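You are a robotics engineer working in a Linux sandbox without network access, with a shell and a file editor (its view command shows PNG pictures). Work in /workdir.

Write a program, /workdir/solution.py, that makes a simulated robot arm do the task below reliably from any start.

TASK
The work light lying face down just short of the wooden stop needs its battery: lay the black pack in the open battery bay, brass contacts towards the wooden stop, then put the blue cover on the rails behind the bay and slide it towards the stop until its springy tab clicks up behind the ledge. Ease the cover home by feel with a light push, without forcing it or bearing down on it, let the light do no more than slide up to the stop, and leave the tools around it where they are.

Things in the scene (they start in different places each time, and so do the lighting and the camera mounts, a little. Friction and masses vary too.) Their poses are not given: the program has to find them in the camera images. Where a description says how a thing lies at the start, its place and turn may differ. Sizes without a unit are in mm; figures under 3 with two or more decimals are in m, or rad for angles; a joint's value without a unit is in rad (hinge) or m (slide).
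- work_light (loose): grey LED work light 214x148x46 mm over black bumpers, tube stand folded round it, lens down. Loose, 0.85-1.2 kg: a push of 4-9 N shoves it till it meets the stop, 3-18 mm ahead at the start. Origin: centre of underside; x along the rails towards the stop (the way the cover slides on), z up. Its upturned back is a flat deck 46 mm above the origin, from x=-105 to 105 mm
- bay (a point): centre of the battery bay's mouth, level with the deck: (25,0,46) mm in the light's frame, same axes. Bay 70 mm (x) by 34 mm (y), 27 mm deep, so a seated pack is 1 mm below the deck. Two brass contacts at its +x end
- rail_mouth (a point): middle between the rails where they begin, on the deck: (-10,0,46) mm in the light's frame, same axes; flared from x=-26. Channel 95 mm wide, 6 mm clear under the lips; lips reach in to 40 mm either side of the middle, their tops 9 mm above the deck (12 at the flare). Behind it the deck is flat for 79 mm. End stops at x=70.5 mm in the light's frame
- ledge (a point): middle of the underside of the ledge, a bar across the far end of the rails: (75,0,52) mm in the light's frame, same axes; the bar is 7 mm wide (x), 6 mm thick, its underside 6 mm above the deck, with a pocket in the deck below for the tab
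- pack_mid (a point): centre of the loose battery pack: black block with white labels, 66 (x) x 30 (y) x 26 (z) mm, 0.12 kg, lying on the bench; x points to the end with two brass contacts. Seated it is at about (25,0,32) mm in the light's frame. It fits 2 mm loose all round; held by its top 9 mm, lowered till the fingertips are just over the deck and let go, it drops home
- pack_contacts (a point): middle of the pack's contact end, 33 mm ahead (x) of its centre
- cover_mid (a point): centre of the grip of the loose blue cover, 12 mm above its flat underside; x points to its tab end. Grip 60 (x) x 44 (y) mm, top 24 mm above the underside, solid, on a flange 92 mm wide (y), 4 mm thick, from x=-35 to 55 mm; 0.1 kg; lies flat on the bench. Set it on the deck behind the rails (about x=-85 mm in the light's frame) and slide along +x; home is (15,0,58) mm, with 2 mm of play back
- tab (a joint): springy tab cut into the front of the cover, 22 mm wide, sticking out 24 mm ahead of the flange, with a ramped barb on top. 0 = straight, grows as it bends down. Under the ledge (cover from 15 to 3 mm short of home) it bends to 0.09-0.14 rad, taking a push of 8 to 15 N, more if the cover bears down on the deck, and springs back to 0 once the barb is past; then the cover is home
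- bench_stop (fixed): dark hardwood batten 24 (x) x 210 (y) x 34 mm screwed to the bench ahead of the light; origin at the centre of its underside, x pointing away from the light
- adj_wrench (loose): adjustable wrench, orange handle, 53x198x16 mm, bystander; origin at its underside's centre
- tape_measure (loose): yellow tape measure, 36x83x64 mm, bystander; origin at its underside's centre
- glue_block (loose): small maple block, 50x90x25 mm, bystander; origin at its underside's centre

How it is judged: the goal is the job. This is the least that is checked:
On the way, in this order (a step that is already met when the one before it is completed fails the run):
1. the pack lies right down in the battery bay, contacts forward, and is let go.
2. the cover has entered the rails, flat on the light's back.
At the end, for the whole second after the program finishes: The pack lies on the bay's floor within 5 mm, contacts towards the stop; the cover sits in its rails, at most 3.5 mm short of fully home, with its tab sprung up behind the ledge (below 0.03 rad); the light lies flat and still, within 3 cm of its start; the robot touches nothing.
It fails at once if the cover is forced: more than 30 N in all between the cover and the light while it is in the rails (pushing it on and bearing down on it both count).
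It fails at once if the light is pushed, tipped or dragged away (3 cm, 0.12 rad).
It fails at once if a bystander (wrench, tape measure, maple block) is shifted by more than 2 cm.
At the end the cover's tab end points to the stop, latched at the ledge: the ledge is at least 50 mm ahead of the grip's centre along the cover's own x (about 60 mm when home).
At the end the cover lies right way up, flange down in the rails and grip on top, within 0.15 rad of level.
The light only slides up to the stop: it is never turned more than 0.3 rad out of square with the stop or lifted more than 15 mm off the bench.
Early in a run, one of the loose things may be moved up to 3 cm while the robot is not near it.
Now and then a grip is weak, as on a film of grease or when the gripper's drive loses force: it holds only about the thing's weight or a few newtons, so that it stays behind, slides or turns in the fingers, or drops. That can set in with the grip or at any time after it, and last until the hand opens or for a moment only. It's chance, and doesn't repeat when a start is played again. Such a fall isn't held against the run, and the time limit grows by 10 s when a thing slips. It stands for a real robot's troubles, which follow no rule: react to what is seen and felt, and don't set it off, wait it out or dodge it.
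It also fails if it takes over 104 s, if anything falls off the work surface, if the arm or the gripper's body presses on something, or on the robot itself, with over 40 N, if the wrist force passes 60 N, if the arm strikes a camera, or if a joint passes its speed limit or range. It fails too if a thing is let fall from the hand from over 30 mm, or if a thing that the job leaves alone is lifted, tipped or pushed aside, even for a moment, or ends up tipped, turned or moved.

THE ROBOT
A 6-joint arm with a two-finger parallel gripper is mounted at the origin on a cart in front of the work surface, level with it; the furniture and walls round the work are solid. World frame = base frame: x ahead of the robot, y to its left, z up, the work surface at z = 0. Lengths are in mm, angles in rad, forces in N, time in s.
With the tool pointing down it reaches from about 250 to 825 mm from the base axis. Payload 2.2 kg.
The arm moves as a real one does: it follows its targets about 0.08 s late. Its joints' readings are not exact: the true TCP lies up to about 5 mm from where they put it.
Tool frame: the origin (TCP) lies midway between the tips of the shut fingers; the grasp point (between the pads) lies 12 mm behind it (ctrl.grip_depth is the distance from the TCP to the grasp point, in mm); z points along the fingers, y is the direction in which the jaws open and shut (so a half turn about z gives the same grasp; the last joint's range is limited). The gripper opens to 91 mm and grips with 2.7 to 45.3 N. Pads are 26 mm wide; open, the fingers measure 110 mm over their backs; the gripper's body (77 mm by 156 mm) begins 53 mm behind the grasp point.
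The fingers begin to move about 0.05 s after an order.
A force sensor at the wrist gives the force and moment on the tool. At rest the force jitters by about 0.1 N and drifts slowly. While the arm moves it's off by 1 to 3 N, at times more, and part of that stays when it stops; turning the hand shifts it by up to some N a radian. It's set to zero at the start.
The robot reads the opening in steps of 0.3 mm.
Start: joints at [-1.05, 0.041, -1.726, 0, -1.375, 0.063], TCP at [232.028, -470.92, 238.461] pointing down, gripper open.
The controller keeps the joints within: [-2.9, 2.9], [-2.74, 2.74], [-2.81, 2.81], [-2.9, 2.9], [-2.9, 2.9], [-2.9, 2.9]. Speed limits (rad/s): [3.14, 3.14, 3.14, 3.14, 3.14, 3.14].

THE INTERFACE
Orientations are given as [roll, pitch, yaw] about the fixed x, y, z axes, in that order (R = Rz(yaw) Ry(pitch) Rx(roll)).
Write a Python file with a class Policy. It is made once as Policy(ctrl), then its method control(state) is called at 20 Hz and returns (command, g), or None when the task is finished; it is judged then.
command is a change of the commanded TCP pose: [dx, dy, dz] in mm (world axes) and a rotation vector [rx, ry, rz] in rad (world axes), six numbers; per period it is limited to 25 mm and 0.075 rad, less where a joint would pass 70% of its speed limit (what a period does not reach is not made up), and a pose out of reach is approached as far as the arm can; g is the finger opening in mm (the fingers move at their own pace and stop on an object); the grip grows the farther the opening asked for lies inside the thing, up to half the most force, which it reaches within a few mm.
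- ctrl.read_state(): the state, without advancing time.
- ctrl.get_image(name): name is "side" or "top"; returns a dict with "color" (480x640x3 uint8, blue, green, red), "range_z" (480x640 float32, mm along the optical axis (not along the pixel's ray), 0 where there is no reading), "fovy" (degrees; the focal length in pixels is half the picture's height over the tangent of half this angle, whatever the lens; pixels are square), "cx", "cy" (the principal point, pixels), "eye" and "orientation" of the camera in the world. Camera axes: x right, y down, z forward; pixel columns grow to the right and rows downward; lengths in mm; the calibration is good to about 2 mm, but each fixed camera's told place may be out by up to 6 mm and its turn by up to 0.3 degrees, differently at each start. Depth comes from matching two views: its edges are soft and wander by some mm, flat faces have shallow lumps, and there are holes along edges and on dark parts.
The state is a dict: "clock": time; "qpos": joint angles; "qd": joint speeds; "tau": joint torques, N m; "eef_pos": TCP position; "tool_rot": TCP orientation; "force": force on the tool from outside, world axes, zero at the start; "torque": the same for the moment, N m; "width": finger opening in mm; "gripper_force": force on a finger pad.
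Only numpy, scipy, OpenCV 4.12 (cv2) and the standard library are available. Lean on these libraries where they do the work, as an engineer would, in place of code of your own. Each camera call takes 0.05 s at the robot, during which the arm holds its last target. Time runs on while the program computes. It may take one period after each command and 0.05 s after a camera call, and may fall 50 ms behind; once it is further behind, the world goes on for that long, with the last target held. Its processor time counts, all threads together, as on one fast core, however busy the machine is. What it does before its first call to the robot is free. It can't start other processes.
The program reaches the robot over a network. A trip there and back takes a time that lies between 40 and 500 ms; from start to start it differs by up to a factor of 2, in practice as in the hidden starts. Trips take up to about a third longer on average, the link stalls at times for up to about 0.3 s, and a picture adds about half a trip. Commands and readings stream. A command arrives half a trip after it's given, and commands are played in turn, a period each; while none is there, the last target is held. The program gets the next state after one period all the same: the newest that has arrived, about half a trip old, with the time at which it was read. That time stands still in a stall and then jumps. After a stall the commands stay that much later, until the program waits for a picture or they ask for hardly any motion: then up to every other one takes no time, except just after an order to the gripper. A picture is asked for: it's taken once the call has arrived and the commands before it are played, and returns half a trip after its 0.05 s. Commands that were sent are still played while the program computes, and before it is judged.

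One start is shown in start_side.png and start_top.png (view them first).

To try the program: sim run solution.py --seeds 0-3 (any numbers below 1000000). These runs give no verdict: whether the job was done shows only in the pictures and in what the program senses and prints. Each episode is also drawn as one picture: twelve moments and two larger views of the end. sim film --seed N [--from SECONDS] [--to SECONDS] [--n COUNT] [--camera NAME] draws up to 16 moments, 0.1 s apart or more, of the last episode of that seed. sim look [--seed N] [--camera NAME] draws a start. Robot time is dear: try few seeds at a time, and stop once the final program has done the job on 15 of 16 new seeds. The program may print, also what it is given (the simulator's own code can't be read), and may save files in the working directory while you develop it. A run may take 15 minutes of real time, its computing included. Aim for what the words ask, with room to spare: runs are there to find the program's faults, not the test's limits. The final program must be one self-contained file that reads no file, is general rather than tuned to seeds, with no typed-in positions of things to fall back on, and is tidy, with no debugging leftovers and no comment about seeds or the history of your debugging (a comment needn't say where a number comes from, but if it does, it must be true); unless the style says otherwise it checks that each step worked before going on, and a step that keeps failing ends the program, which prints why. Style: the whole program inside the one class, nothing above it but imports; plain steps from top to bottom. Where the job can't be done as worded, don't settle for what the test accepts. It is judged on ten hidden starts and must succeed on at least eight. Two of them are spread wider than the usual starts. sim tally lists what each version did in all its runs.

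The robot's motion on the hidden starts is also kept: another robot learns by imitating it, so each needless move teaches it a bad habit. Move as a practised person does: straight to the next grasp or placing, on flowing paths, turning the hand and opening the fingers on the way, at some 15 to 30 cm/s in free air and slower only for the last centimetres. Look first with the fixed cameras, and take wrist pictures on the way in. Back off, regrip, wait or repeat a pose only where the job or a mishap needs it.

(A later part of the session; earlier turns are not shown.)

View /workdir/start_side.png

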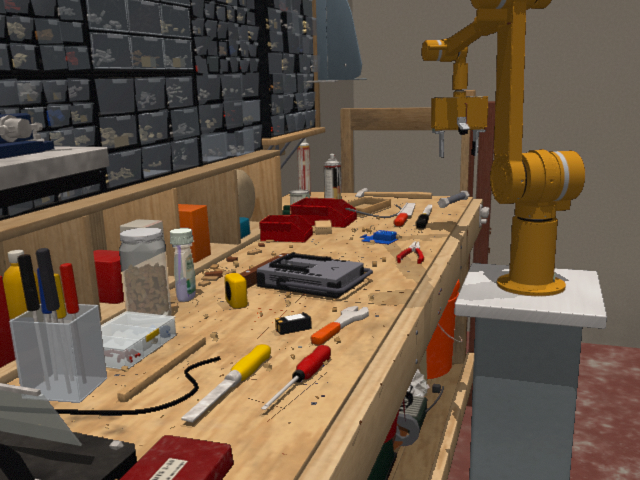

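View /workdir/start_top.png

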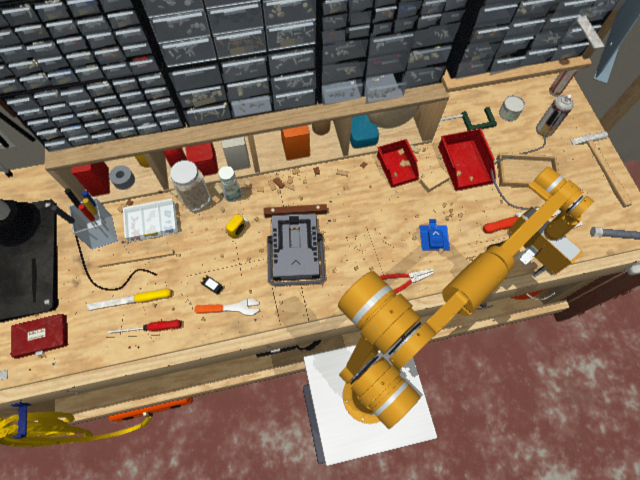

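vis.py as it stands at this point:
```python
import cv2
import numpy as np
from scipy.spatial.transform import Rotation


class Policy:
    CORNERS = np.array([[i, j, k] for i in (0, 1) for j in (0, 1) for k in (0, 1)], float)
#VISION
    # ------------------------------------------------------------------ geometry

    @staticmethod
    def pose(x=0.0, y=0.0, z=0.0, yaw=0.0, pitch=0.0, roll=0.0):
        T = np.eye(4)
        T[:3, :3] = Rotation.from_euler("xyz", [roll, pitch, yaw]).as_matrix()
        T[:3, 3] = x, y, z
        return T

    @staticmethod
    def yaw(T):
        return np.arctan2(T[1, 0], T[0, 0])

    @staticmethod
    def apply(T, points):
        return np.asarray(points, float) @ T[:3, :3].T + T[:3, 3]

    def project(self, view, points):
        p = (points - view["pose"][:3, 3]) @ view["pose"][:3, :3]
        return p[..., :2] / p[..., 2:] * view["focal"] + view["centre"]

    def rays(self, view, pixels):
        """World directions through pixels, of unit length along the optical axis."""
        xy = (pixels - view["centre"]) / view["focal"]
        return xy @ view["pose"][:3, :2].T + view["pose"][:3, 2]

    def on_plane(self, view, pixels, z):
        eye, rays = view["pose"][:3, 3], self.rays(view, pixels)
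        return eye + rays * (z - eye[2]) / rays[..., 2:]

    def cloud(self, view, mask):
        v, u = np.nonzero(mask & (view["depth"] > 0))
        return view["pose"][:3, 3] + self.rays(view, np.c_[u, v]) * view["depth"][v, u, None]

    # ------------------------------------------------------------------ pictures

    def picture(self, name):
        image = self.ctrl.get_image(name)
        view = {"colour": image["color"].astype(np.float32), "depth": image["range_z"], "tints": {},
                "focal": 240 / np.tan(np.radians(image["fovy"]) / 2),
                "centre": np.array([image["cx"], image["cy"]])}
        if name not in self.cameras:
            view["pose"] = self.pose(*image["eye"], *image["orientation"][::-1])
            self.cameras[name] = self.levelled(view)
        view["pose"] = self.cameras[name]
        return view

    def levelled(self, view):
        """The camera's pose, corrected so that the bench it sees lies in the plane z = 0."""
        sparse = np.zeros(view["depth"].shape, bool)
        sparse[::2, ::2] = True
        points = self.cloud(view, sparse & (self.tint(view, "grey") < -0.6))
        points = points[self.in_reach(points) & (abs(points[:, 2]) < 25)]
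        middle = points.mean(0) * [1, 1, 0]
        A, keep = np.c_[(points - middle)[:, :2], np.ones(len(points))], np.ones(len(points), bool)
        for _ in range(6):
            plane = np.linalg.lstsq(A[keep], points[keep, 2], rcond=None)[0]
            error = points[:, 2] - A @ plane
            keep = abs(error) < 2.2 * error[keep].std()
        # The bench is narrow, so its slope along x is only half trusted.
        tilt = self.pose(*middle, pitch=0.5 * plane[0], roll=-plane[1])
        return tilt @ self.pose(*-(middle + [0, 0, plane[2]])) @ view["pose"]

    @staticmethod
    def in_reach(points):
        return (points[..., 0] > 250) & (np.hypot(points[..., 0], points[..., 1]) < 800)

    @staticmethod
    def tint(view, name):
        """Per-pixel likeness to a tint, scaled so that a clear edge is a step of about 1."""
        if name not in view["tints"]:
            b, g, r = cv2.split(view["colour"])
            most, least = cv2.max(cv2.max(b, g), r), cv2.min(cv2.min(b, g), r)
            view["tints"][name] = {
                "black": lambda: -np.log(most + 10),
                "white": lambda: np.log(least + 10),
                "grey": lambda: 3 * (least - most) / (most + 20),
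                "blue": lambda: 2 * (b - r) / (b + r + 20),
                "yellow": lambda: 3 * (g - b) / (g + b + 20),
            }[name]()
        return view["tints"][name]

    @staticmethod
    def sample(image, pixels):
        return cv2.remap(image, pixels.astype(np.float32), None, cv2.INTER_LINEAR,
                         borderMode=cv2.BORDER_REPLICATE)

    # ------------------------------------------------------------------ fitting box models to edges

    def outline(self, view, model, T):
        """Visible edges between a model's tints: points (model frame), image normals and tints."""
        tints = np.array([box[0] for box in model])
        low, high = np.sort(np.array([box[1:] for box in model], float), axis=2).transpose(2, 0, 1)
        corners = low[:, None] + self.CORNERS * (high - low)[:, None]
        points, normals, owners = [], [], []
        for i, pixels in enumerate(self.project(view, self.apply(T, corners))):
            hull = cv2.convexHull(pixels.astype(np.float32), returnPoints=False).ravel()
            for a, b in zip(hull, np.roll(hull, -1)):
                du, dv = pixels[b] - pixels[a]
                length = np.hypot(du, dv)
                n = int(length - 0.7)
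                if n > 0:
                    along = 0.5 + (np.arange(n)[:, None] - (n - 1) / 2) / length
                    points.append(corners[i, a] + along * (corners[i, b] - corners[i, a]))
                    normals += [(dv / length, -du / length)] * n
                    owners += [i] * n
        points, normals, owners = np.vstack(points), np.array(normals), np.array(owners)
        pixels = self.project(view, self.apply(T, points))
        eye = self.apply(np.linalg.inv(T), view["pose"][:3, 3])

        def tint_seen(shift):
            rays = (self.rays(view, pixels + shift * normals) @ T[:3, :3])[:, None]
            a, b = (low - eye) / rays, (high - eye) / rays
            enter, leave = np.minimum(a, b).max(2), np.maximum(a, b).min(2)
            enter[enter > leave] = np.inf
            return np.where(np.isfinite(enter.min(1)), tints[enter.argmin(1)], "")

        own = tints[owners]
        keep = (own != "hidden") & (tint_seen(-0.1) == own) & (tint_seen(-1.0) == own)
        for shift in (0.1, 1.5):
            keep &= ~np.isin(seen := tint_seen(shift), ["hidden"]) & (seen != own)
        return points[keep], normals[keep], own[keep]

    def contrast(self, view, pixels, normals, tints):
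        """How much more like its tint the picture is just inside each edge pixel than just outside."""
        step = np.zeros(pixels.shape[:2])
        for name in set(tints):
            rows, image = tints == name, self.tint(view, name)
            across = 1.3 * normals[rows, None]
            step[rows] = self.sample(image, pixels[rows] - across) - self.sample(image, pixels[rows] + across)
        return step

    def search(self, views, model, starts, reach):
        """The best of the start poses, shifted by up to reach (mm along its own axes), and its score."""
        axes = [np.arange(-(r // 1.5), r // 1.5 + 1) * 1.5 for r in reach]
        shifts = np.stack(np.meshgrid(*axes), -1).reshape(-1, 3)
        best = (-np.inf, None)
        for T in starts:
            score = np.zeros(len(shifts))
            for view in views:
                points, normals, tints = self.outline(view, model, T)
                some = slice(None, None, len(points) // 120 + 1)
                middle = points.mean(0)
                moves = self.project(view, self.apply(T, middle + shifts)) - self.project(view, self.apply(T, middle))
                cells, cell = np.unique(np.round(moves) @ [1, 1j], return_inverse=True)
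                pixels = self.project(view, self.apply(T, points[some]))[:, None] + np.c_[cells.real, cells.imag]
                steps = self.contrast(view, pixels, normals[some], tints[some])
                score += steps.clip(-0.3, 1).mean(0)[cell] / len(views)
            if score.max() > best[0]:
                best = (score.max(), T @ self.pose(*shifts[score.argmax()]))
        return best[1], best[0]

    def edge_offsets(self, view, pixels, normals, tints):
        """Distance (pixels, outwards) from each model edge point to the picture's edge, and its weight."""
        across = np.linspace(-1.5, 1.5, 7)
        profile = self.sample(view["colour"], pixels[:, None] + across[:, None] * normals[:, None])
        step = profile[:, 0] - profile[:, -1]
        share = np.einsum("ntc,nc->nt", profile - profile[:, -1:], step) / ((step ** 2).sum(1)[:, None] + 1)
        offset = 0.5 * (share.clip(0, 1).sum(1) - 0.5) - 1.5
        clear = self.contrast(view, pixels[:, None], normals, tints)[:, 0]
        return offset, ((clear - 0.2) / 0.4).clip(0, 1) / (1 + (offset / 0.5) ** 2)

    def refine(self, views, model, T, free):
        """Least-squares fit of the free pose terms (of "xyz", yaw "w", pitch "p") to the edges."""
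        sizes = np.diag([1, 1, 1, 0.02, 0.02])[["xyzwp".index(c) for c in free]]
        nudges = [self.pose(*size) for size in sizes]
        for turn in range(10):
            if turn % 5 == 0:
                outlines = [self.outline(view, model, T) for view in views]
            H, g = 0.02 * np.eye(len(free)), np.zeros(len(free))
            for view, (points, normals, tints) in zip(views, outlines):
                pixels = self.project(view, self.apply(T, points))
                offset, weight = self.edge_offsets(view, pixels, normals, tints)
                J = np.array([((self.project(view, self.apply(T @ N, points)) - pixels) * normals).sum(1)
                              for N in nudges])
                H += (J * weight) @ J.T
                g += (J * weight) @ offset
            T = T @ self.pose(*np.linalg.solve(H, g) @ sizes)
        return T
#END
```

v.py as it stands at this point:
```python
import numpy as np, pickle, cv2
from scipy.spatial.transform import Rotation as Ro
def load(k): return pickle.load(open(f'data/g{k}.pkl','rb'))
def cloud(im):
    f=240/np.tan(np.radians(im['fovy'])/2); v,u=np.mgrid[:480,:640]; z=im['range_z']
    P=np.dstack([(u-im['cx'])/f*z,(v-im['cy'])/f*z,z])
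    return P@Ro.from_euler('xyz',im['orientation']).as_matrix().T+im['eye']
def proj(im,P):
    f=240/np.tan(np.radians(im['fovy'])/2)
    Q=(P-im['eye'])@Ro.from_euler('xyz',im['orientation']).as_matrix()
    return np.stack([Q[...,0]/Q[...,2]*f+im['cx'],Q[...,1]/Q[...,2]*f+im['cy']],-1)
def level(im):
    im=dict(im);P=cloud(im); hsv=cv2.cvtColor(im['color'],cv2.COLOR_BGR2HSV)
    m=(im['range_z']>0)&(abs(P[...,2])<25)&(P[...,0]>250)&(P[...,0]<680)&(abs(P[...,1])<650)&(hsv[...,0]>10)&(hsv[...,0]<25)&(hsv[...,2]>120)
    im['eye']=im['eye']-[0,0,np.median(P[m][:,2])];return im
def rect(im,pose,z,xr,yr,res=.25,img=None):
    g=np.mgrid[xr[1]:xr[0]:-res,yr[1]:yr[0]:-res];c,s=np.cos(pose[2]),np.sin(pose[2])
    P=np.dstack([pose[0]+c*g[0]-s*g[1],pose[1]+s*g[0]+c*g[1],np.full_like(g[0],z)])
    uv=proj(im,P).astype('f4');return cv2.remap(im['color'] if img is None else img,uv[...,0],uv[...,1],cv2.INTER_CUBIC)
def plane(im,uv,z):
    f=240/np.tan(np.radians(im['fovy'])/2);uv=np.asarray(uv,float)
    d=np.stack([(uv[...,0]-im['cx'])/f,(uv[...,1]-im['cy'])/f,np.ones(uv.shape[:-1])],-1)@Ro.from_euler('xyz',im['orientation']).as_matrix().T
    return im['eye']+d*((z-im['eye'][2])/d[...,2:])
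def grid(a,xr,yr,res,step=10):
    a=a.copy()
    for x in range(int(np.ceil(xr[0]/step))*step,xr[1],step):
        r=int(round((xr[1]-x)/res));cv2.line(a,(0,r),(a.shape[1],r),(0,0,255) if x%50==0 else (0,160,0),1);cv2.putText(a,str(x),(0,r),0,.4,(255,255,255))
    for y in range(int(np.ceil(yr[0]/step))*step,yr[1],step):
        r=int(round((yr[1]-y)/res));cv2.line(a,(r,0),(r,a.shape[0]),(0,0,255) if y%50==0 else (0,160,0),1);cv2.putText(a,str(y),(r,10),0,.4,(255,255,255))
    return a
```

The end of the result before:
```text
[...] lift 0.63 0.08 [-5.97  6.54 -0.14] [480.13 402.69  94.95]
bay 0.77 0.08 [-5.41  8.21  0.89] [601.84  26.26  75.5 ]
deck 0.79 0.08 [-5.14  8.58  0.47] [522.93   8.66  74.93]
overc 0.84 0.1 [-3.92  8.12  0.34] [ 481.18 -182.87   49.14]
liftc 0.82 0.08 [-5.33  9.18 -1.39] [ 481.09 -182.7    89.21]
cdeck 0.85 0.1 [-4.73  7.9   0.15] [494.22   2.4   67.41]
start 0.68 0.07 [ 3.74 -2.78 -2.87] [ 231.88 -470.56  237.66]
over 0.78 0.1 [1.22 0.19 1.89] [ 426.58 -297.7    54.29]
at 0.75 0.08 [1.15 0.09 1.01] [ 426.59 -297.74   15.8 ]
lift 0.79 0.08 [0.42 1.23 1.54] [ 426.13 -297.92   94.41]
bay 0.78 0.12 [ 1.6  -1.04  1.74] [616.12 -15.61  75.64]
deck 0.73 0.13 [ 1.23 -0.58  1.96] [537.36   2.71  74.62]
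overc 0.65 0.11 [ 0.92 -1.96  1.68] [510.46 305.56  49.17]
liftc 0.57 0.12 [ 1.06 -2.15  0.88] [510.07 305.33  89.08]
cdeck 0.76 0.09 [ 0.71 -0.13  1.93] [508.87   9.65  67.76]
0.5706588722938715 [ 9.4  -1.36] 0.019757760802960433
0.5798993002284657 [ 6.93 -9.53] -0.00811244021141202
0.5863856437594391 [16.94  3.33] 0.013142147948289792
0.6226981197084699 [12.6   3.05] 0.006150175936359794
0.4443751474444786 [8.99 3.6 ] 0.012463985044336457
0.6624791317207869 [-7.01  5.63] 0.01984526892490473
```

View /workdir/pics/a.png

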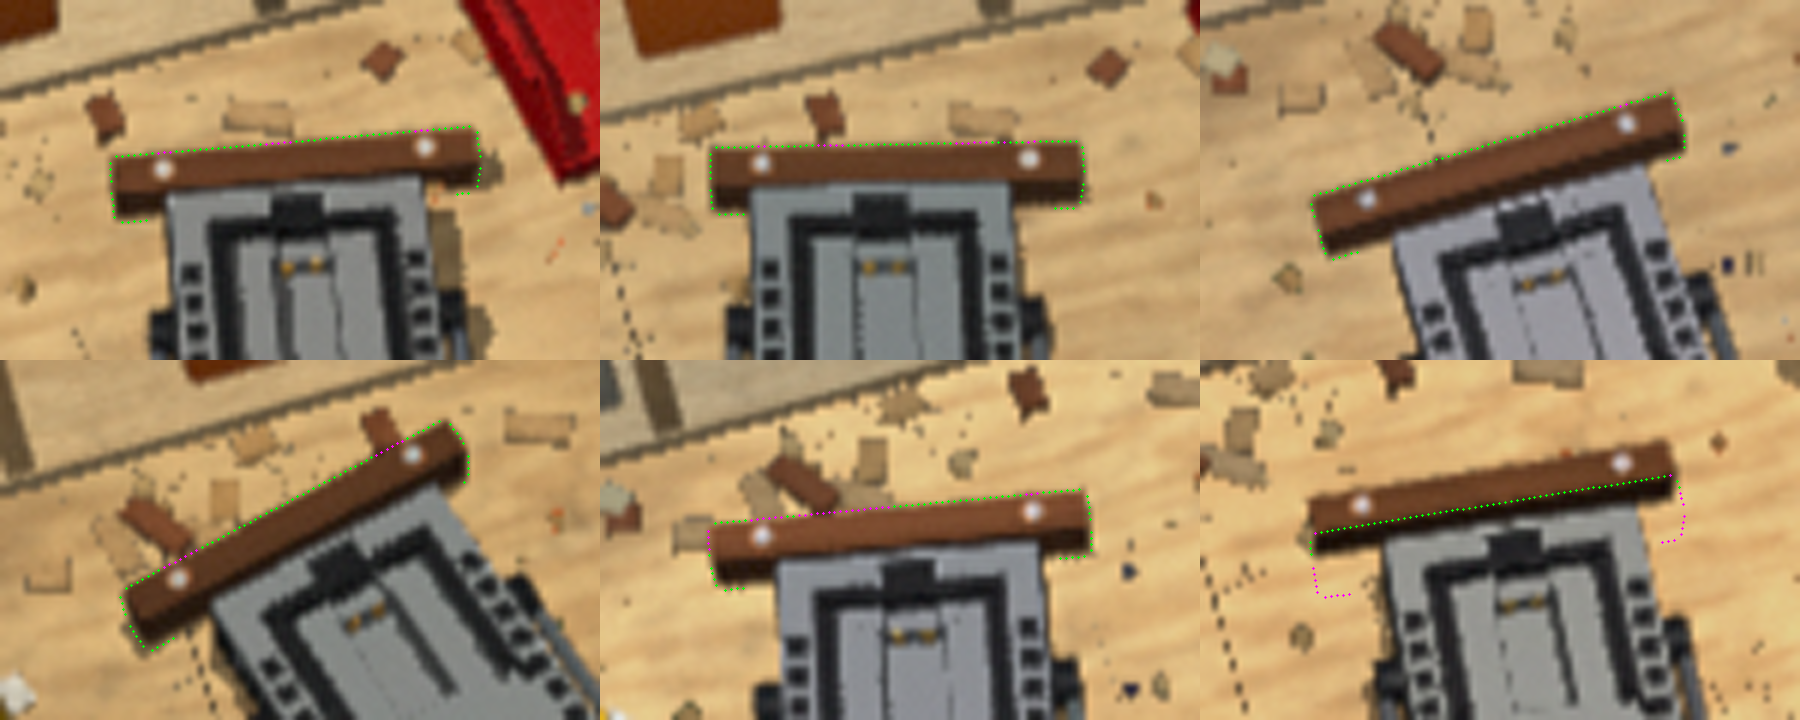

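```bash
cd /workdir; cat > head.txt <<'E'
import cv2
import numpy as np
from scipy.spatial.transform import Rotation


class Policy:
    """Lays the battery pack in the work light's bay, then slides the cover on until it latches.

    Parts and the hand are located by fitting box models to colour edges in both fixed cameras.
    All poses are 4x4 matrices in the scene as the top camera sees it; seeing the hand in the same
    pictures gives the offset from there to the arm's own readings. The hand's frame is upright:
    origin at the TCP, x as the tool's x, z up. Steps are generators that yield one command a period.
    """

    class Mishap(Exception):
        """A step did not work out."""

    PERIOD = 0.05
    TRIES = 4
    CORNERS = np.array([[i, j, k] for i in (0, 1) for j in (0, 1) for k in (0, 1)], float)

    # Heights and places in the light's frame (mm).
    DECK, BAY_X, BAY_FLOOR, SET_DOWN_X, HOME_X, NOSE_X = 46, 25, 19, -85, 15, 107
    CARRY = DECK + 30  # underside of a carried part, fingertips of the empty hand

    # Models are boxes: (tint, x range, y range, z range). "hidden" boxes mask edges of no use.
    MARKS = ([("black", (71.4, 79.7), (-51.3, 51.3), (46, 58)), ("black", (70, 97.7), (-15, 15), (46, 46.1)),
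              ("hidden", (-12, 64), (-19, 19), (46, 46.1))]
             + [("black", (-14, 79.7), (40 * s, 51.3 * s), (46, 55)) for s in (1, -1)]
             + [("hidden", (-27, -12), (41 * s, 56 * s), (46, 57)) for s in (1, -1)]
             + [("black", (x - 6.3, x + 2.7), (58 * s, 67.5 * s), (46, 48))
                for s in (1, -1) for x in range(-54, 55, 18)])
    LIGHT_TOP = (MARKS + [("white", (-105, 105), (-72, 72), (45.9, 46))]
                 + [("hidden", (-103, 115), (70 * s, 90 * s), (45, 46.1)) for s in (1, -1)])
    LIGHT_SIDE = MARKS + [("grey", (-105, 105), (-71, 71), (0.7, 46))]
    STOP = [("brown", (0, 24), (-105, 105), (0, 34)), ("hidden", (-50, 1), (-85, 85), (0, 46))]
    PACK = [("black", (-32, 32), (-14.8, 14.8), (0.4, 25.2)), ("white", (-20.7, 15), (-11, 11), (25.2, 25.8)),
            ("hidden", (26, 35), (-13, 13), (17, 26.3))]
    COVER = [("blue", (-35, 53), (-45.6, 45.6), (0, 4)), ("blue", (-29.3, 29.3), (-21.3, 21.3), (4, 23.3)),
             ("blue", (30, 77), (-10.6, 10.6), (0, 4)), ("blue", (67, 72), (-10.6, 10.6), (4, 8.5))]
    HAND = [("yellow", (-21.4, 21.4), (-78, 78), (83, 170)), ("grey", (-20.2, 20.2), (-72.4, 72.4), (170, 170.2)),
            ("hidden", (-30, 30), (-30, 30), (170, 260)), ("hidden", (-58, -22), (-17, 17), (69, 128)),
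            ("hidden", (-14, 14), (-60, 60), (71, 75))]

    def __init__(self, ctrl):
        self.ctrl = ctrl
        # width: between the pads; grip: fingertips above the part's underside.
        self.pack = {"name": "pack", "model": self.PACK, "width": 30, "grip": 16, "pose": None}
        self.cover = {"name": "cover", "model": self.COVER, "width": 44, "grip": 8, "pose": None}
        self.cameras = {}
        self.light = self.stop = self.held = self.in_hand = None
        self.offset = np.zeros(3)
        self.state = ctrl.read_state()
        self.target = self.reading()
        self.opening = self.state["width"]
        self.steps = self.job()

    def control(self, state):
        self.state = state
        try:
            return next(self.steps, None)
        except self.Mishap as reason:
            print(f"Stopped: {reason}")
            return None

    # ------------------------------------------------------------------ the job

    def job(self):
        self.survey()
        yield from self.attempt(self.pack, self.load_pack)
        yield from self.attempt(self.cover, self.fit_cover)
        print("Done: the pack is in the bay and the cover is home.")

    def attempt(self, part, step):
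        for _ in range(self.TRIES):
            try:
                yield from step()
                return
            except self.Mishap as reason:
                print(f"{part['name']}: {reason}")
                yield from self.recover(part)
        raise self.Mishap(f"the {part['name']} could not be fitted in {self.TRIES} tries")

    def load_pack(self):
        yield from self.approach(self.pack)
        yield from self.grasp(self.pack)
        yield from self.carry(self.pack, self.BAY_X)
        yield from self.lower_into_bay()
        yield from self.release(self.pack)
        self.pack["pose"] = self.light @ self.pose(self.BAY_X, 0, self.BAY_FLOOR)

    def fit_cover(self):
        yield from self.approach(self.cover)
        if not self.pack_seated():
            self.pack["pose"] = None
            yield from self.attempt(self.pack, self.load_pack)
            raise self.Mishap("the pack had to be laid in again first")
        yield from self.grasp(self.cover)
        if not self.on_track(self.cover["pose"]):
            yield from self.carry(self.cover, self.SET_DOWN_X)
            yield from self.set_on_deck()
        clicked = yield from self.slide_home()
        yield from self.release(self.cover)
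        yield from self.move(self.raised(self.hand(), 45))
        yield from self.check_home(clicked)

    def approach(self, part):
        """Hover over a part with the fingers open and see how it lies under the hand."""
        if part["pose"] is None:
            yield from self.look_for(part)
        self.opening = part["width"] + (10 if self.on_track(part["pose"]) else 24)
        hover = self.grasp_pose(part)
        hover[2, 3] = max(self.CARRY, part["pose"][2, 3] + 50)
        if np.linalg.norm((hover - self.hand())[:3, 3]) > 8:
            yield from self.travel(hover)
        yield from self.look()
        part["pose"] = self.follow(part["model"], part["model"], part["pose"])
        if part["pose"] is None:
            raise self.Mishap("it is not where it was last seen")

    def grasp(self, part):
        goal = self.grasp_pose(part)
        yield from self.move(self.raised(goal, 32), self.raised(goal, 22), speed=150, end_speed=40)
        if (yield from self.feel(goal, speed=40, lead=10, force=8)):
            part["pose"] = None
            raise self.Mishap("a finger met something on the way down")
        yield from self.close(part)
        self.in_hand = np.linalg.inv(goal) @ part["pose"]

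    def close(self, part):
        self.opening = part["width"] - 8
        for _ in range(24):
            yield from self.hold(1)
            if self.state["gripper_force"] > 15:
                break
        if abs(self.state["width"] - part["width"]) > 2.5:
            part["pose"] = None
            raise self.Mishap(f"the fingers closed to {self.state['width']:.0f} mm")
        if self.state["gripper_force"] < 10:
            raise self.Mishap("the grip is weak")
        self.held = part

    def carry(self, part, x):
        """Carry the part over a place on the light's middle line and see how it sits in the fingers."""
        yield from self.travel(self.holding_at(x, self.CARRY))
        yield from self.look()
        expected = self.hand_seen @ self.in_hand
        starts = [expected @ self.pose(pitch=p) for p in (0, -0.1, 0.1, -0.2, 0.2, -0.35, 0.35, -0.5, 0.5)]
        seen, score = self.search([self.side], part["model"], starts, (12, 0, 7))
        self.note('inhand score', score)
        seen = self.refine([self.side], part["model"], seen, "xzp")
        self.note('inhand', self.in_hand, np.linalg.inv(self.hand_seen) @ seen)
        if score < 0.25:
            raise self.Mishap("it cannot be seen in the fingers")
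        if abs(seen[2, 0]) < 0.04:
            seen = self.refine([self.side], part["model"], self.flat(seen), "xz")
        self.in_hand = np.linalg.inv(self.hand_seen) @ seen

    def lower_into_bay(self):
        """Lower the pack until the fingertips are just over the deck, stepping off the rim if it meets it."""
        x, y = self.BAY_X, 0.0
        for _ in range(6):
            yield from self.move(self.holding_at(x, self.DECK + 16, y), self.holding_at(x, self.DECK + 2.5, y),
                                 speed=80, end_speed=8)
            free = self.state
            if not (yield from self.feel(self.holding_at(x, self.DECK - 3, y), speed=8, lead=3, force=4)):
                goal = self.holding_at(x, self.DECK, y)
                goal[2, 3] = self.DECK + 2.5 + 13 * abs(goal[2, 0])
                if not (yield from self.feel(goal, speed=18, lead=4, force=5)):
                    return
                if (self.hand(self.reading()) @ self.in_hand)[2, 3] < self.DECK - 6:
                    return
            yield from self.hold(5)
            self.note('rim', (self.state["force"] - free["force"]) @ self.light[:3, :3], (self.state["torque"] - free["torque"]) @ self.light[:3, :3])
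        raise self.Mishap("it keeps catching on the rim of the bay")

    def set_on_deck(self):
        """Lower the cover until it touches the deck, which gives its true height in the hand."""
        x = self.SET_DOWN_X
        yield from self.move(self.holding_at(x, self.DECK + 16), self.holding_at(x, self.DECK + 2.5),
                             speed=80, end_speed=5)
        if not (yield from self.feel(self.holding_at(x, self.DECK - 5), speed=5, lead=2, force=3)):
            raise self.Mishap("the deck was not felt under it")
        error = (self.hand(self.reading()) @ self.in_hand)[2, 3] - self.DECK
        self.note('deck', error)
        self.offset[2] -= error
        self.cover["pose"] = self.light @ self.pose(x, 0, self.DECK)
        if abs(self.in_hand[2, 0]) > 0.02:
            raise self.Mishap("it has turned in the fingers")

    def slide_home(self):
        """Slide the cover along the rails, giving way to them, until the tab clicks or the push firms up."""
        axes, to_light = self.light[:3, :3], np.linalg.inv(self.light)
        gap = (to_light @ self.stop)[0, 3] - self.NOSE_X
        home = self.HOME_X + max(gap, 0)
        x = (to_light @ self.hand() @ self.in_hand)[0, 3]
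        line, trim = np.array([0, self.DECK + 0.8]), np.zeros(2)
        yield self.command(self.holding_at(x, line[1]))
        yield from self.hold(5)
        zero, speed, peak, clicked = self.state["force"], 0.0, 0.0, False
        for _ in range(500):
            at = (to_light @ self.hand(self.reading()) @ self.in_hand)[:3, 3]
            force = (self.state["force"] - zero) @ axes
            push = -force[0]
            self.trace.append((self.state['clock'], x - home, at[0] - home, *(at[1:] - [0, self.DECK]), *(line - [0, self.DECK]), *force, self.state['gripper_force'], *self.state['torque'] @ axes))
            at_ledge = at[0] > self.HOME_X - 17
            if push > (19 if at_ledge else 10) or at[0] > home + 5:
                break
            if not at_ledge:
                line += 0.02 * (force[1:] - force[1:].clip(-2.5, 2.5))
                trim += 0.06 * (line - at[1:])
            wanted = np.clip(1.2 * (self.HOME_X - 17 - x), 5, 25)
            speed = min(speed + 3, wanted)
            x = min(x + speed * self.PERIOD, at[0] + 9)
            yield self.command(self.holding_at(x, line[1] + trim[1], line[0] + trim[0]))
        self.note('slide', gap, at[0] - home, push)
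        self.cover["pose"] = self.light @ self.pose(min(at[0], home), 0, self.DECK)
        yield from self.hold(4)
        self.trace.append((self.state['clock'], 0,0,0,0,0,0, *((self.state["force"] - zero) @ axes), 0,0,0,0))
        yield self.command(self.holding_at(at[0], line[1] + trim[1], line[0] + trim[0]))
        return clicked

    def check_home(self, clicked):
        yield from self.look()
        home = self.light @ self.pose(self.HOME_X, 0, self.DECK)
        seen, score = self.search([self.side], self.COVER, [home @ self.pose(-45)], (54, 0, 0))
        self.cover["pose"] = self.refine([self.side], self.COVER, seen, "x")
        short = -(np.linalg.inv(home) @ self.cover["pose"])[0, 3]
        self.note('home', score, short)
        if short > 2.5:
            raise self.Mishap(f"it is {short:.1f} mm short of home")

    def release(self, part):
        self.held = None
        self.opening = part["width"] + 10
        for _ in range(20):
            yield from self.hold(1)
            if self.state["width"] > part["width"] + 4:
                break

    def recover(self, part):
        """Let go of the part, low over what is under it, and rise clear."""
        if self.held:
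            down = self.hand()
            down[2, 3] = part["grip"] - 3
            yield from self.feel(down, speed=15, lead=3, force=4)
            part["pose"] = self.flat(self.hand(self.reading()) @ self.in_hand)
        if self.opening < part["width"]:
            yield from self.release(part)

    def look_for(self, part):
        """Swing the arm out of the top camera's way and find the part again."""
        x, y = self.hand()[:2, 3]
        bearing = np.arctan2(y, x)
        for turn in (-0.6, -1.1):
            aside = max(bearing + turn, -1.2)
            yield from self.travel(self.pose(430 * np.cos(aside), 430 * np.sin(aside), 140, aside / 2))
            yield from self.look()
            part["pose"] = self.find(part)
            if part["pose"] is not None:
                return
        raise self.Mishap("it cannot be found lying the right way up")

    # ------------------------------------------------------------------ poses for the hand

    def reading(self):
        """The hand's pose as the arm reports it."""
        return self.pose(*self.state["eef_pos"], *self.state["tool_rot"][::-1]) @ self.pose(roll=np.pi)

    def hand(self, arm_pose=None):
        """A pose of the arm (by default its present target) in the scene."""
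        return self.pose(*self.offset) @ (self.target if arm_pose is None else arm_pose)

    def raised(self, T, height):
        return self.pose(z=height) @ T

    def flat(self, T):
        return self.pose(*T[:3, 3], self.yaw(T))

    def grasp_pose(self, part):
        return self.flat(part["pose"] @ self.pose(z=part["grip"]))

    def holding_at(self, x, z, y=0.0):
        """The hand's pose that puts the held part square to the light at this place in the light's frame."""
        return self.light @ self.pose(x, y, z) @ np.linalg.inv(self.in_hand)

    def on_track(self, T):
        """Whether a cover at this pose lies on the deck in line with the rails."""
        local = np.linalg.inv(self.light) @ T
        x, y, z = local[:3, 3]
        return -95 < x < 20 and abs(y) < 3 and abs(z - self.DECK) < 3 and abs(self.yaw(local)) < 0.05

    # ------------------------------------------------------------------ motion

    def command(self, T):
        """One period's command to a pose in the scene; notices a held part leaving the fingers."""
        if self.held and self.state["width"] < self.held["width"] - 3:
            part, self.held = self.held, None
            if np.linalg.norm((self.hand(self.reading()) - part["pose"])[:2, 3]) > 15:
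                part["pose"] = None
            raise self.Mishap("it slipped out of the fingers")
        T = self.pose(*-self.offset) @ T
        turn = Rotation.from_matrix(T[:3, :3] @ self.target[:3, :3].T).as_rotvec()
        change = np.r_[(T - self.target)[:3, 3], turn]
        self.target = T
        return change, self.opening

    def hold(self, periods):
        for _ in range(periods):
            yield self.command(self.hand())

    def travel(self, goal):
        """Go to a pose, rising first if the way there would pass too low."""
        here = self.hand()
        clear = self.CARRY + (self.held["grip"] if self.held else 0)
        if here[2, 3] < clear - 5 and np.linalg.norm((goal - here)[:2, 3]) > 5:
            yield from self.move(self.raised(here, clear - here[2, 3]), goal)
        else:
            yield from self.move(goal)

    def move(self, *poses, speed=280, end_speed=0):
        """Follow the poses on one smooth path with rounded corners, turning on the way."""
        lever, acceleration, corner = 250, 600, 30

        def coordinates(T):
            roll, pitch, yaw = Rotation.from_matrix(T[:3, :3]).as_euler("xyz")
            return np.r_[T[:3, 3], lever * np.array([yaw, pitch, roll])]

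        knots = [coordinates(T) for T in (self.hand(), *poses)]
        path = [knots[0]]
        for before, knot, after in zip(knots, knots[1:], knots[2:]):
            a, b = (knot + (end - knot) * min(share, corner / (np.linalg.norm(end - knot) + 1e-6))
                    for end, share in ((before, 0.5), (after, 0.8)))
            path += [(1 - t) ** 2 * a + 2 * t * (1 - t) * knot + t ** 2 * b for t in np.linspace(0, 1, 12)]
        path = np.array(path + [knots[-1]])
        distance = np.r_[0, np.cumsum(np.linalg.norm(np.diff(path, axis=0), axis=1))]
        done = pace = 0.0
        while done < distance[-1]:
            braking = np.sqrt(max(end_speed, 6) ** 2 + 0.9 * acceleration * max(distance[-1] - done - pace * self.PERIOD, 0))
            pace = min(pace + acceleration * self.PERIOD, speed, braking)
            done += pace * self.PERIOD
            point = np.array([np.interp(done, distance, column) for column in path.T])
            yield self.command(self.pose(*point[:3], *point[3:] / lever))

    def feel(self, goal, speed, lead, force):
        """Move straight down to the goal's height and return whether something was met on the way.

        The target never runs more than lead ahead of the last reading, which bounds the contact
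        force however late the readings are.
        """
        zero, z = self.state["force"][2], self.hand()[2, 3]
        for _ in range(200):
            seen = self.hand(self.reading())[2, 3]
            if self.state["force"][2] - zero > force:
                return True
            if seen < goal[2, 3] + 0.8:
                return False
            z = max(z - speed * self.PERIOD, min(seen - lead, z), goal[2, 3])
            yield self.command(self.raised(goal, z - goal[2, 3]))
        return True

    # ------------------------------------------------------------------ finding things

    def survey(self):
        """Find everything from the start pose, and line the side camera up with the top one on the light."""
        self.top, self.side = self.picture("top"), self.picture("side")
        self.light = self.find_light()
        starts = [self.light @ self.pose(self.NOSE_X + 10, yaw=a) for a in (-0.05, 0, 0.05)]
        stop, score = self.search([self.top], self.STOP, starts, (15, 24, 0))
        self.note('stop', score)
        if score < 0.25:
            raise self.Mishap("the wooden stop is not seen ahead of the light")
        self.stop = self.refine([self.top], self.STOP, stop, "xyw")
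        seen, score = self.search([self.side], self.LIGHT_SIDE, [self.light], (27, 0, 12))
        seen = self.refine([self.side], self.LIGHT_SIDE, seen, "xz")
        self.note('side', score, (seen - self.light)[:3, 3])
        self.cameras["side"] = self.light @ np.linalg.inv(seen) @ self.cameras["side"]
        for part in (self.pack, self.cover):
            part["pose"] = self.find(part)

    def look(self):
        """Take both pictures, and update the light's pose and the hand's offset from them."""
        yield from self.hold(2)
        self.top, self.side = self.picture("top"), self.picture("side")
        self.state = self.ctrl.read_state()
        views, reading, half = [self.top, self.side], self.reading(), self.state["width"] / 2
        model = self.HAND + [("grey", (-13.2, 13.2), ((half + 2) * s, (half + 9.3) * s), (-0.5, 71)) for s in (1, -1)]
        seen, score = self.search(views, model, [self.hand(reading)], (21, 21, 12))
        if score < 0.3:
            raise self.Mishap("the hand cannot be made out in the pictures")
        self.hand_seen = self.refine(views, model, seen, "xyz")
        self.offset = (self.hand_seen - reading)[:3, 3]
        self.note('hand', score, self.offset)
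        light = self.follow(self.LIGHT_TOP, self.LIGHT_SIDE, self.light, still=1.5)
        if light is not None:
            self.light = light

    def follow(self, top_model, side_model, T, still=4.0):
        """The pose of a partly hidden thing last seen at T: T if it has not moved, None if it is lost."""
        views = [dict(self.top, model=top_model), dict(self.side, model=side_model)]
        seen, score = self.search(views, None, [T], (6, 6, 0))
        self.note('follow', len(top_model), score)
        if score < 0.45:
            seen, score = self.search(views, None, [T @ self.pose(yaw=a) for a in (0, -0.1, 0.1, -0.2, 0.2)], (36, 36, 0))
        if score < 0.35:
            return None
        seen = self.refine(views, None, seen, "xyw")
        change = np.linalg.inv(T) @ seen
        self.note('  change', score, change)
        return T if np.linalg.norm(change[:2, 3]) + 40 * abs(self.yaw(change)) < still else seen

    def find_light(self):
        """The light is the biggest grey patch at the height of its deck."""
        pixels = np.dstack(np.meshgrid(np.arange(640), np.arange(480)))
        points = self.top["pose"][:3, 3] + self.rays(self.top, pixels) * self.top["depth"][..., None]
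        mask = self.in_reach(points) & (abs(points[..., 2] - self.DECK) < 16) & (self.tint(self.top, "grey") > -0.7)
        patches = self.patches(cv2.morphologyEx(mask.astype(np.uint8), cv2.MORPH_OPEN, np.ones((3, 3))), 1000, 9000)
        if not patches:
            raise self.Mishap("the work light is not seen")
        middle, heading = self.middle_and_heading(max(patches, key=len), self.DECK)
        starts = [self.pose(*middle, 0, heading + end + a) for end in (0, np.pi) for a in (-0.1, -0.05, 0, 0.05, 0.1)]
        light, score = self.search([self.top], self.LIGHT_TOP, starts, (18, 12, 0))
        self.note('light', score)
        if score < 0.45:
            raise self.Mishap("the work light's rails are not seen")
        return self.refine([self.top], self.LIGHT_TOP, light, "xyw")

    def find(self, part):
        """Find the pack by its label or the cover by its colour, on the bench or on the light."""
        if part is self.pack:
            white = cv2.morphologyEx(self.tint(self.top, "white"), cv2.MORPH_TOPHAT, np.ones((11, 11)))
            mask = cv2.morphologyEx((white > 0.9).astype(np.uint8), cv2.MORPH_OPEN, np.ones((4, 4)))
            patches, height, centre, turns = self.patches(mask, 45, 170), 26, -3, (0, np.pi)
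        else:
            mask = (self.tint(self.top, "blue") > 0.5).astype(np.uint8)
            patches, height, centre, turns = self.patches(mask, 500, 1600), 6, 13, np.arange(0, 6.2, 0.2)
        best, best_score = None, 0.55
        for patch in patches:
            depth = self.top["depth"][patch[:, 1], patch[:, 0]]
            points = self.top["pose"][:3, 3] + self.rays(self.top, patch[depth > 0]) * depth[depth > 0, None]
            if len(points) < 10 or not self.in_reach(point := np.median(points, 0)) or not -10 < point[2] < 95:
                continue
            on_light = (abs(self.apply(np.linalg.inv(self.light), point)[:2]) < (110, 75)).all()
            base = max(point[2] - height, self.BAY_FLOOR) if on_light else 0
            middle, heading = self.middle_and_heading(patch, base + height)
            starts = [self.pose(*middle, base, heading + a) @ self.pose(-centre) for a in turns]
            T, score = self.search([self.top], part["model"], starts, (4.5, 4.5, 0))
            self.note('cand', part['name'], point, score)
            if score > best_score:
                best, best_score = self.refine([self.top], part["model"], T, "xyw"), score
        if part is self.pack and best is not None and not self.contacts_ahead(best):
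            best = best @ self.pose(2 * centre, yaw=np.pi)
            best = self.refine([self.top], part["model"], best, "xyw")
        return best

    def contacts_ahead(self, T):
        """Whether there is more brass at the front end of a pack at this pose than at its back."""
        spots = [[(-3 + end * x, y, 26) for x in (30, 33, 36) for y in (-9, -7, 7, 9)] for end in (1, -1)]
        colour = self.sample(self.top["colour"], self.project(self.top, self.apply(T, spots)))
        front, back = np.sort(colour[..., 1] - colour[..., 0])[:, -4:].mean(1)
        self.note('brass', front, back)
        return front > back

    def pack_seated(self):
        """Whether the pack's label shows level with the deck in the middle of the bay."""
        seated = self.light @ self.pose(self.BAY_X, 0, self.BAY_FLOOR)
        if self.on_track(self.cover["pose"]):
            return True
        seen, score = self.search([self.top, self.side], self.PACK[1:2], [seated], (6, 6, 9))
        self.note('seated', score, np.linalg.inv(seated) @ seen)
        return score > 0.4 and seen[2, 3] < self.BAY_FLOOR + 4

    @staticmethod
    def patches(mask, least, most):
        """The pixels (u, v) of each connected patch of the mask with an area in this range."""
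        _, labels, stats, _ = cv2.connectedComponentsWithStats(mask)
        return [np.argwhere(labels[v:v + h, u:u + w] == i)[:, ::-1] + (u, v)
                for i, (u, v, w, h, area) in enumerate(stats) if i and least < area < most]

    def middle_and_heading(self, patch, z):
        points = self.on_plane(self.top, patch, z)[:, :2]
        long_axis = np.linalg.eigh(np.cov(points.T))[1][:, 1]
        return points.mean(0), np.arctan2(long_axis[1], long_axis[0])

E
python3 - <<'E'
v=open('vis.py').read().split('#VISION\n')[1].split('#END')[0]
v=v.replace('''                "yellow":''','''                "brown": lambda: 6 * (r - g) / (r + g + 20),
                "yellow":''')
v=v.replace('''        tints = np.array([box[0] for box in model])''','''        model = view.get("model", model)
        tints = np.array([box[0] for box in model])''')
v=v.replace('''            keep &= ~np.isin(seen := tint_seen(shift), ["hidden"]) & (seen != own)''','''            outside = tint_seen(shift)
            keep &= (outside != "hidden") & (outside != own)''')
a=v.index('    def cloud');b=v.index('    # ------------------------------------------------------------------ pictures')
open('work.py','w').write(open('head.txt').read()+v)
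E
cat > devtail.txt <<'E'


import pickle
_P = Policy
class Policy(_P):
    def __init__(s, ctrl):
        s.trace=[]; s.log=[]; s.pics=[]; s.ended=False
        np.set_printoptions(suppress=True, precision=2, linewidth=200)
        class W:
            read_state=staticmethod(ctrl.read_state)
            def get_image(_, n):
                im=ctrl.get_image(n); s.pics.append((n,im,ctrl.read_state())); return im
        super().__init__(W())
    def note(s,*a):
        f=lambda x: (np.r_[x[:3,3],100*Rotation.from_matrix(x[:3,:3]).as_euler('xyz')] if getattr(x,'shape',0)==(4,4) else round(float(x),2) if isinstance(x,(float,np.floating)) else x)
        print('%.1f'%s.state['clock'],*[f(x) for x in a])
    def control(s, st):
        r=super().control(st); s.log.append((s.target,s.opening,st))
        if r is None:
            tag='%d'%abs(s.pics[0][1]['eye'][0]*1000); print('tag',tag)
            pickle.dump((s.log,s.pics,s.trace),open('/workdir/data/r%s.pkl'%tag,'wb'))
        return r
E
cat > off.py <<'E'
import pickle,sys,time
exec(open('work.py').read()+open('devtail.txt').read())
class C:
    def __init__(s,d): s.d=d
    def get_image(s,n): return s.d[n][0]
    def read_state(s): return dict(clock=0,eef_pos=np.zeros(3),tool_rot=np.zeros(3),width=91)
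for k in range(6):
    p=Policy(C(pickle.load(open(f'data/g{k}.pkl','rb'))));t=time.process_time();p.survey();p.note(p.light,np.linalg.inv(p.light)@p.stop,p.pack['pose'],p.cover['pose'],time.process_time()-t)
E
OMP_NUM_THREADS=1 python3 off.py
```

```text
0.0 light 0.87
0.0 stop 0.54
0.0 side 0.81 [ 8.2  -1.86 -2.6 ]
0.0 cand pack [ 650.98 -137.86   42.01] 0.44
0.0 cand pack [662.64 -61.01  52.29] 0.47
0.0 cand pack [ 390.82 -565.37    2.24] 0.31
0.0 cand pack [ 478.   -205.03   24.55] 0.9
0.0 brass 102.75 16.84
0.0 cand cover [423.31 421.15   6.28] 1.0
0.0 [568.55 -79.     0.     0.     0.   -22.31] [115.57  -1.99   0.     0.     0.     2.01] [ 485.44 -204.49    0.      0.      0.     -3.78] [417.12 417.7    0.     0.     0.    29.54] 1.08
0.0 light 0.88
0.0 stop 0.51
0.0 side 0.77 [-1.23  0.3  -0.43]
0.0 cand pack [674.01 -78.45  36.95] 0.39
0.0 cand pack [ 382.66 -576.16   15.79] 0.37
0.0 cand pack [ 421.47 -296.75   27.33] 0.86
0.0 cand pack [ 309.82 -184.61    6.45] 0.19
0.0 brass 91.22 7.02
0.0 cand cover [518.96 303.49   6.34] 0.95
0.0 [592.81  -9.11   0.     0.     0.   -23.73] [112.81  -9.27   0.     0.     0.    -0.94] [ 429.68 -298.94    0.      0.      0.    -44.18] [512.21 306.27   0.     0.     0.    -9.5 ] 1.06
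0.0 light 0.86
0.0 stop 0.53
0.0 side 0.9 [-0.36 -0.01 -2.93]
0.0 cand pack [609.63  42.6   41.26] 0.54
0.0 cand pack [605.2  111.52  43.57] 0.53
0.0 cand pack [ 391.76 -574.59    4.1 ] 0.08
0.0 cand pack [ 392.49 -324.74   23.21] 0.81
0.0 cand pack [ 307.12 -197.78    4.41] 0.18
0.0 brass 85.57 42.93
0.0 cand cover [465.27 346.22   4.31] 0.92
0.0 [515.13  78.92   0.     0.     0.     2.87] [123.32   3.21   0.     0.     0.     1.54] [ 398.5  -323.67    0.      0.      0.     12.93] [461.06 340.28   0.     0.     0.    69.51] 1.1
0.0 light 0.92
0.0 stop 0.45
0.0 side 0.8 [-2.08 -0.47  0.98]
0.0 cand pack [ 719.23 -324.71    4.11] 0.41
0.0 cand pack [679.57  -1.53  38.15] 0.4
0.0 cand pack [650.05  91.36  47.18] 0.28
0.0 cand pack [ 379.1  -555.88    8.38] 0.1
0.0 cand pack [ 300.16 -167.29    3.16] 0.14
0.0 cand pack [476.06 402.49  23.73] 0.74
0.0 brass 83.78 8.45
0.0 cand cover [ 490.1  -182.52    5.14] 0.97
0.0 [578.37  22.83   0.     0.     0.    22.05] [119.07   2.76   0.     0.     0.     0.84] [481.52 404.76   0.     0.     0.    46.01] [ 483.59 -182.72    0.      0.      0.    -13.7 ] 0.6
0.0 light 0.93
0.0 stop 0.57
0.0 side 0.55 [12.01 -2.77 -3.12]
0.0 cand pack [635.76  30.1   39.15] 0.35
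0.0 cand pack [655.06 118.75  43.17] 0.47
0.0 cand pack [ 379.26 -569.62    3.02] 0.16
0.0 cand pack [419.85 308.87  20.54] 0.84
0.0 brass 105.08 19.12
0.0 cand cover [ 466.53 -179.72    7.64] 0.96
0.0 [556.1  101.59   0.     0.     0.   -22.68] [115.04   3.39   0.     0.     0.     1.5 ] [424.27 311.1    0.     0.     0.     4.65] [ 460.75 -182.18    0.      0.      0.     -4.45] 0.65
0.0 light 0.87
0.0 stop 0.48
0.0 side 0.78 [ 4.67 -0.61 -2.51]
0.0 cand pack [605.77 -83.56  44.66] 0.53
0.0 cand pack [609.88   2.91  46.31] 0.38
0.0 cand pack [ 389.92 -565.75    1.15] 0.12
0.0 cand pack [ 413.65 -191.11   25.99] 0.76
0.0 brass 114.28 11.07
0.0 cand cover [482.32 427.45   6.46] 0.97
0.0 [519.95 -34.75   0.     0.     0.   -12.96] [123.     4.53   0.     0.     0.     2.39] [ 421.82 -190.12    0.      0.      0.    -41.62] [477.21 424.8    0.     0.     0.    24.64] 0.72
```

```bash
cd /workdir; cat work.py devtail.txt > dev.py; sim run dev.py --seeds 1-2
cat > tr.py <<'E'
import pickle,sys,numpy as np
np.set_printoptions(suppress=True,precision=1,linewidth=200,threshold=99999,floatmode='fixed')
log,pics,tr=pickle.load(open(f'data/r{sys.argv[1]}.pkl','rb'));tr=np.array(tr);n=int(sys.argv[2]) if len(sys.argv)>2 else 3
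print('t cmd at y z ly lz fx fy fz grip');print(np.vstack([tr[:-1:n],tr[-1:]]))
E
```

```text
seed 1: ran (39.77 s, 0.88 s of it while the program computed)
  peaks (forces smoothed over 0.04 s; joint_speed as a share of its limit): {'wrist_N': 36.55, 'joint_speed': 0.23}
  printed:
    0.0 light 0.92
    0.0 stop 0.45
    0.0 side 0.79 [-2.09 -0.47  0.74]
    0.0 cand pack [ 719.23 -324.71    4.11] 0.41
    0.0 cand pack [679.57  -1.53  38.15] 0.4
    0.0 cand pack [650.05  91.36  47.18] 0.28
    0.0 cand pack [ 379.1  -555.88    8.38] 0.1
    0.0 cand pack [ 300.16 -167.29    3.16] 0.14
    0.0 cand pack [476.06 402.49  23.73] 0.74
    0.0 brass 83.78 8.45
    0.0 cand cover [ 490.1  -182.52    5.14] 0.97
    5.9 hand 0.78 [-5.66  6.93 -1.76]
    5.9 follow 24 0.73
    5.9   change 0.73 [ 0.02 -0.08  0.    0.    0.    0.23]
    5.9 follow 3 0.09
    5.9   change 0.49 [-15.94 -18.1    0.     0.     0.    -1.71]
    11.3 hand 0.76 [-5.6   8.75 -2.25]
    11.3 follow 24 0.56
    11.3   change 0.56 [ 0.19 -0.33  0.    0.    0.    0.6 ]
    11.3 inhand score 0.72
    11.3 inhand [  0.   0. -16.   0.   0.  -0.] [  0.43   0.   -14.76   0.    -0.66  -0.  ]
    17.0 hand 0.87 [-4.67  8.77 -2.92]
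    17.0 follow 24 0.88
    17.0   change 0.88 [ 0.01 -0.    0.    0.    0.    0.2 ]
    17.0 follow 4 0.6
    17.0   change 0.6 [ 0.04 -0.15  0.    0.    0.    1.18]
    17.0 seated 0.85 [ 1.5 -0.   0.   0.   0.  -0. ]
    21.6 hand 0.86 [-4.85  8.68 -2.66]
    21.6 follow 24 0.53
    21.6   change 0.53 [0.31 0.12 0.   0.   0.   0.72]
    21.6 inhand score 0.89
    21.6 inhand [ 0.  0. -8.  0.  0.  0.] [ 1.21  0.   -7.94  0.    0.24  0.  ]
    23.4 deck 0.8
    36.2 slide 12.07 4.71 19.39
    38.2 hand 0.89 [-5.72  8.69 -2.87]
    38.2 follow 24 0.29
    38.2   change 0.45 [13.82 -0.29  0.    0.    0.    0.62]
    38.2 home 0.54 -1.77
    Done: the pack is in the bay and the cover is home.
    tag 62098
seed 2: ran (20.81 s, 1.02 s of it while the program computed)
  peaks (forces smoothed over 0.04 s; joint_speed as a share of its limit): {'wrist_N': 0.83, 'joint_speed': 0.18}
  printed:
    0.0 light 0.87
    0.0 stop 0.54
    0.0 side 0.8 [ 8.23 -1.87 -3.07]
    0.0 cand pack [ 650.98 -137.86   42.01] 0.44
    0.0 cand pack [662.64 -61.01  52.29] 0.47
    0.0 cand pack [ 390.82 -565.37    2.24] 0.31
    0.0 cand pack [ 478.   -205.03   24.55] 0.9
    0.0 brass 102.75 16.84
    0.0 cand cover [423.31 421.15   6.28] 1.0
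    3.6 hand 0.86 [ 0.77  3.93 -0.54]
    3.6 follow 24 0.86
    3.6   change 0.86 [ 0.    0.11  0.    0.    0.   -0.2 ]
    3.6 follow 3 0.23
    pack: it is not where it was last seen
    6.2 hand 0.64 [2.31 5.17 0.4 ]
    6.2 follow 24 0.86
    6.2   change 0.86 [ 0.    0.1   0.    0.    0.   -0.19]
    6.2 cand pack [ 650.88 -137.74   42.72] 0.46
    6.2 cand pack [664.26 -61.29  48.72] 0.46
    6.2 cand pack [ 476.71 -203.75   28.05] 0.9
    6.2 cand pack [ 310.46 -190.3     4.04] 0.19
    6.2 brass 104.11 17.21
    8.7 hand 0.86 [ 1.    3.87 -0.6 ]
    8.7 follow 24 0.86
    8.7   change 0.86 [-0.    0.11  0.    0.    0.   -0.19]
    8.7 follow 3 0.27
    pack: it is not where it was last seen
    11.3 hand 0.65 [ 2.92  5.05 -0.04]
    11.3 follow 24 0.87
    11.3   change 0.87 [-0.    0.12  0.    0.    0.   -0.19]
    11.3 cand pack [ 727.23 -328.77    3.17] 0.39
    11.3 cand pack [ 651.17 -138.21   40.97] 0.45
    11.3 cand pack [662.67 -61.8   51.63] 0.47
    11.3 cand pack [ 476.52 -204.24   27.17] 0.9
    11.3 cand pack [ 311.17 -189.4     2.13] 0.19
    11.3 brass 103.22 17.79
    13.9 hand 0.85 [ 1.19  4.05 -0.43]
    13.9 follow 24 0.86
    13.9   change 0.86 [ 0.    0.1   0.    0.    0.   -0.18]
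    13.9 follow 3 0.27
    pack: it is not where it was last seen
    16.5 hand 0.65 [2.72 4.94 0.01]
    16.5 follow 24 0.87
    16.5   change 0.87 [ 0.01  0.11  0.    0.    0.   -0.19]
    16.5 cand pack [ 726.56 -329.34    3.58] 0.4
    16.5 cand pack [ 649.03 -137.73   44.47] 0.46
    16.5 cand pack [663.65 -61.41  50.63] 0.46
    16.5 cand pack [ 477.08 -204.8    24.9 ] 0.91
    16.5 cand pack [ 310.72 -189.03    1.58] 0.18
    16.5 brass 102.54 16.71
    19.1 hand 0.85 [ 1.11  4.   -0.39]
    19.1 follow 24 0.86
    19.1   change 0.86 [-0.    0.11  0.    0.    0.   -0.19]
    19.1 follow 3 0.26
    pack: it is not where it was last seen
    Stopped: the pack could not be fitted in 4 tries
    tag 75826
seed 1 drawn, picture: /workdir/pics/film_11_1.png
seed 2 drawn, picture: /workdir/pics/film_11_2.png
2 run
```

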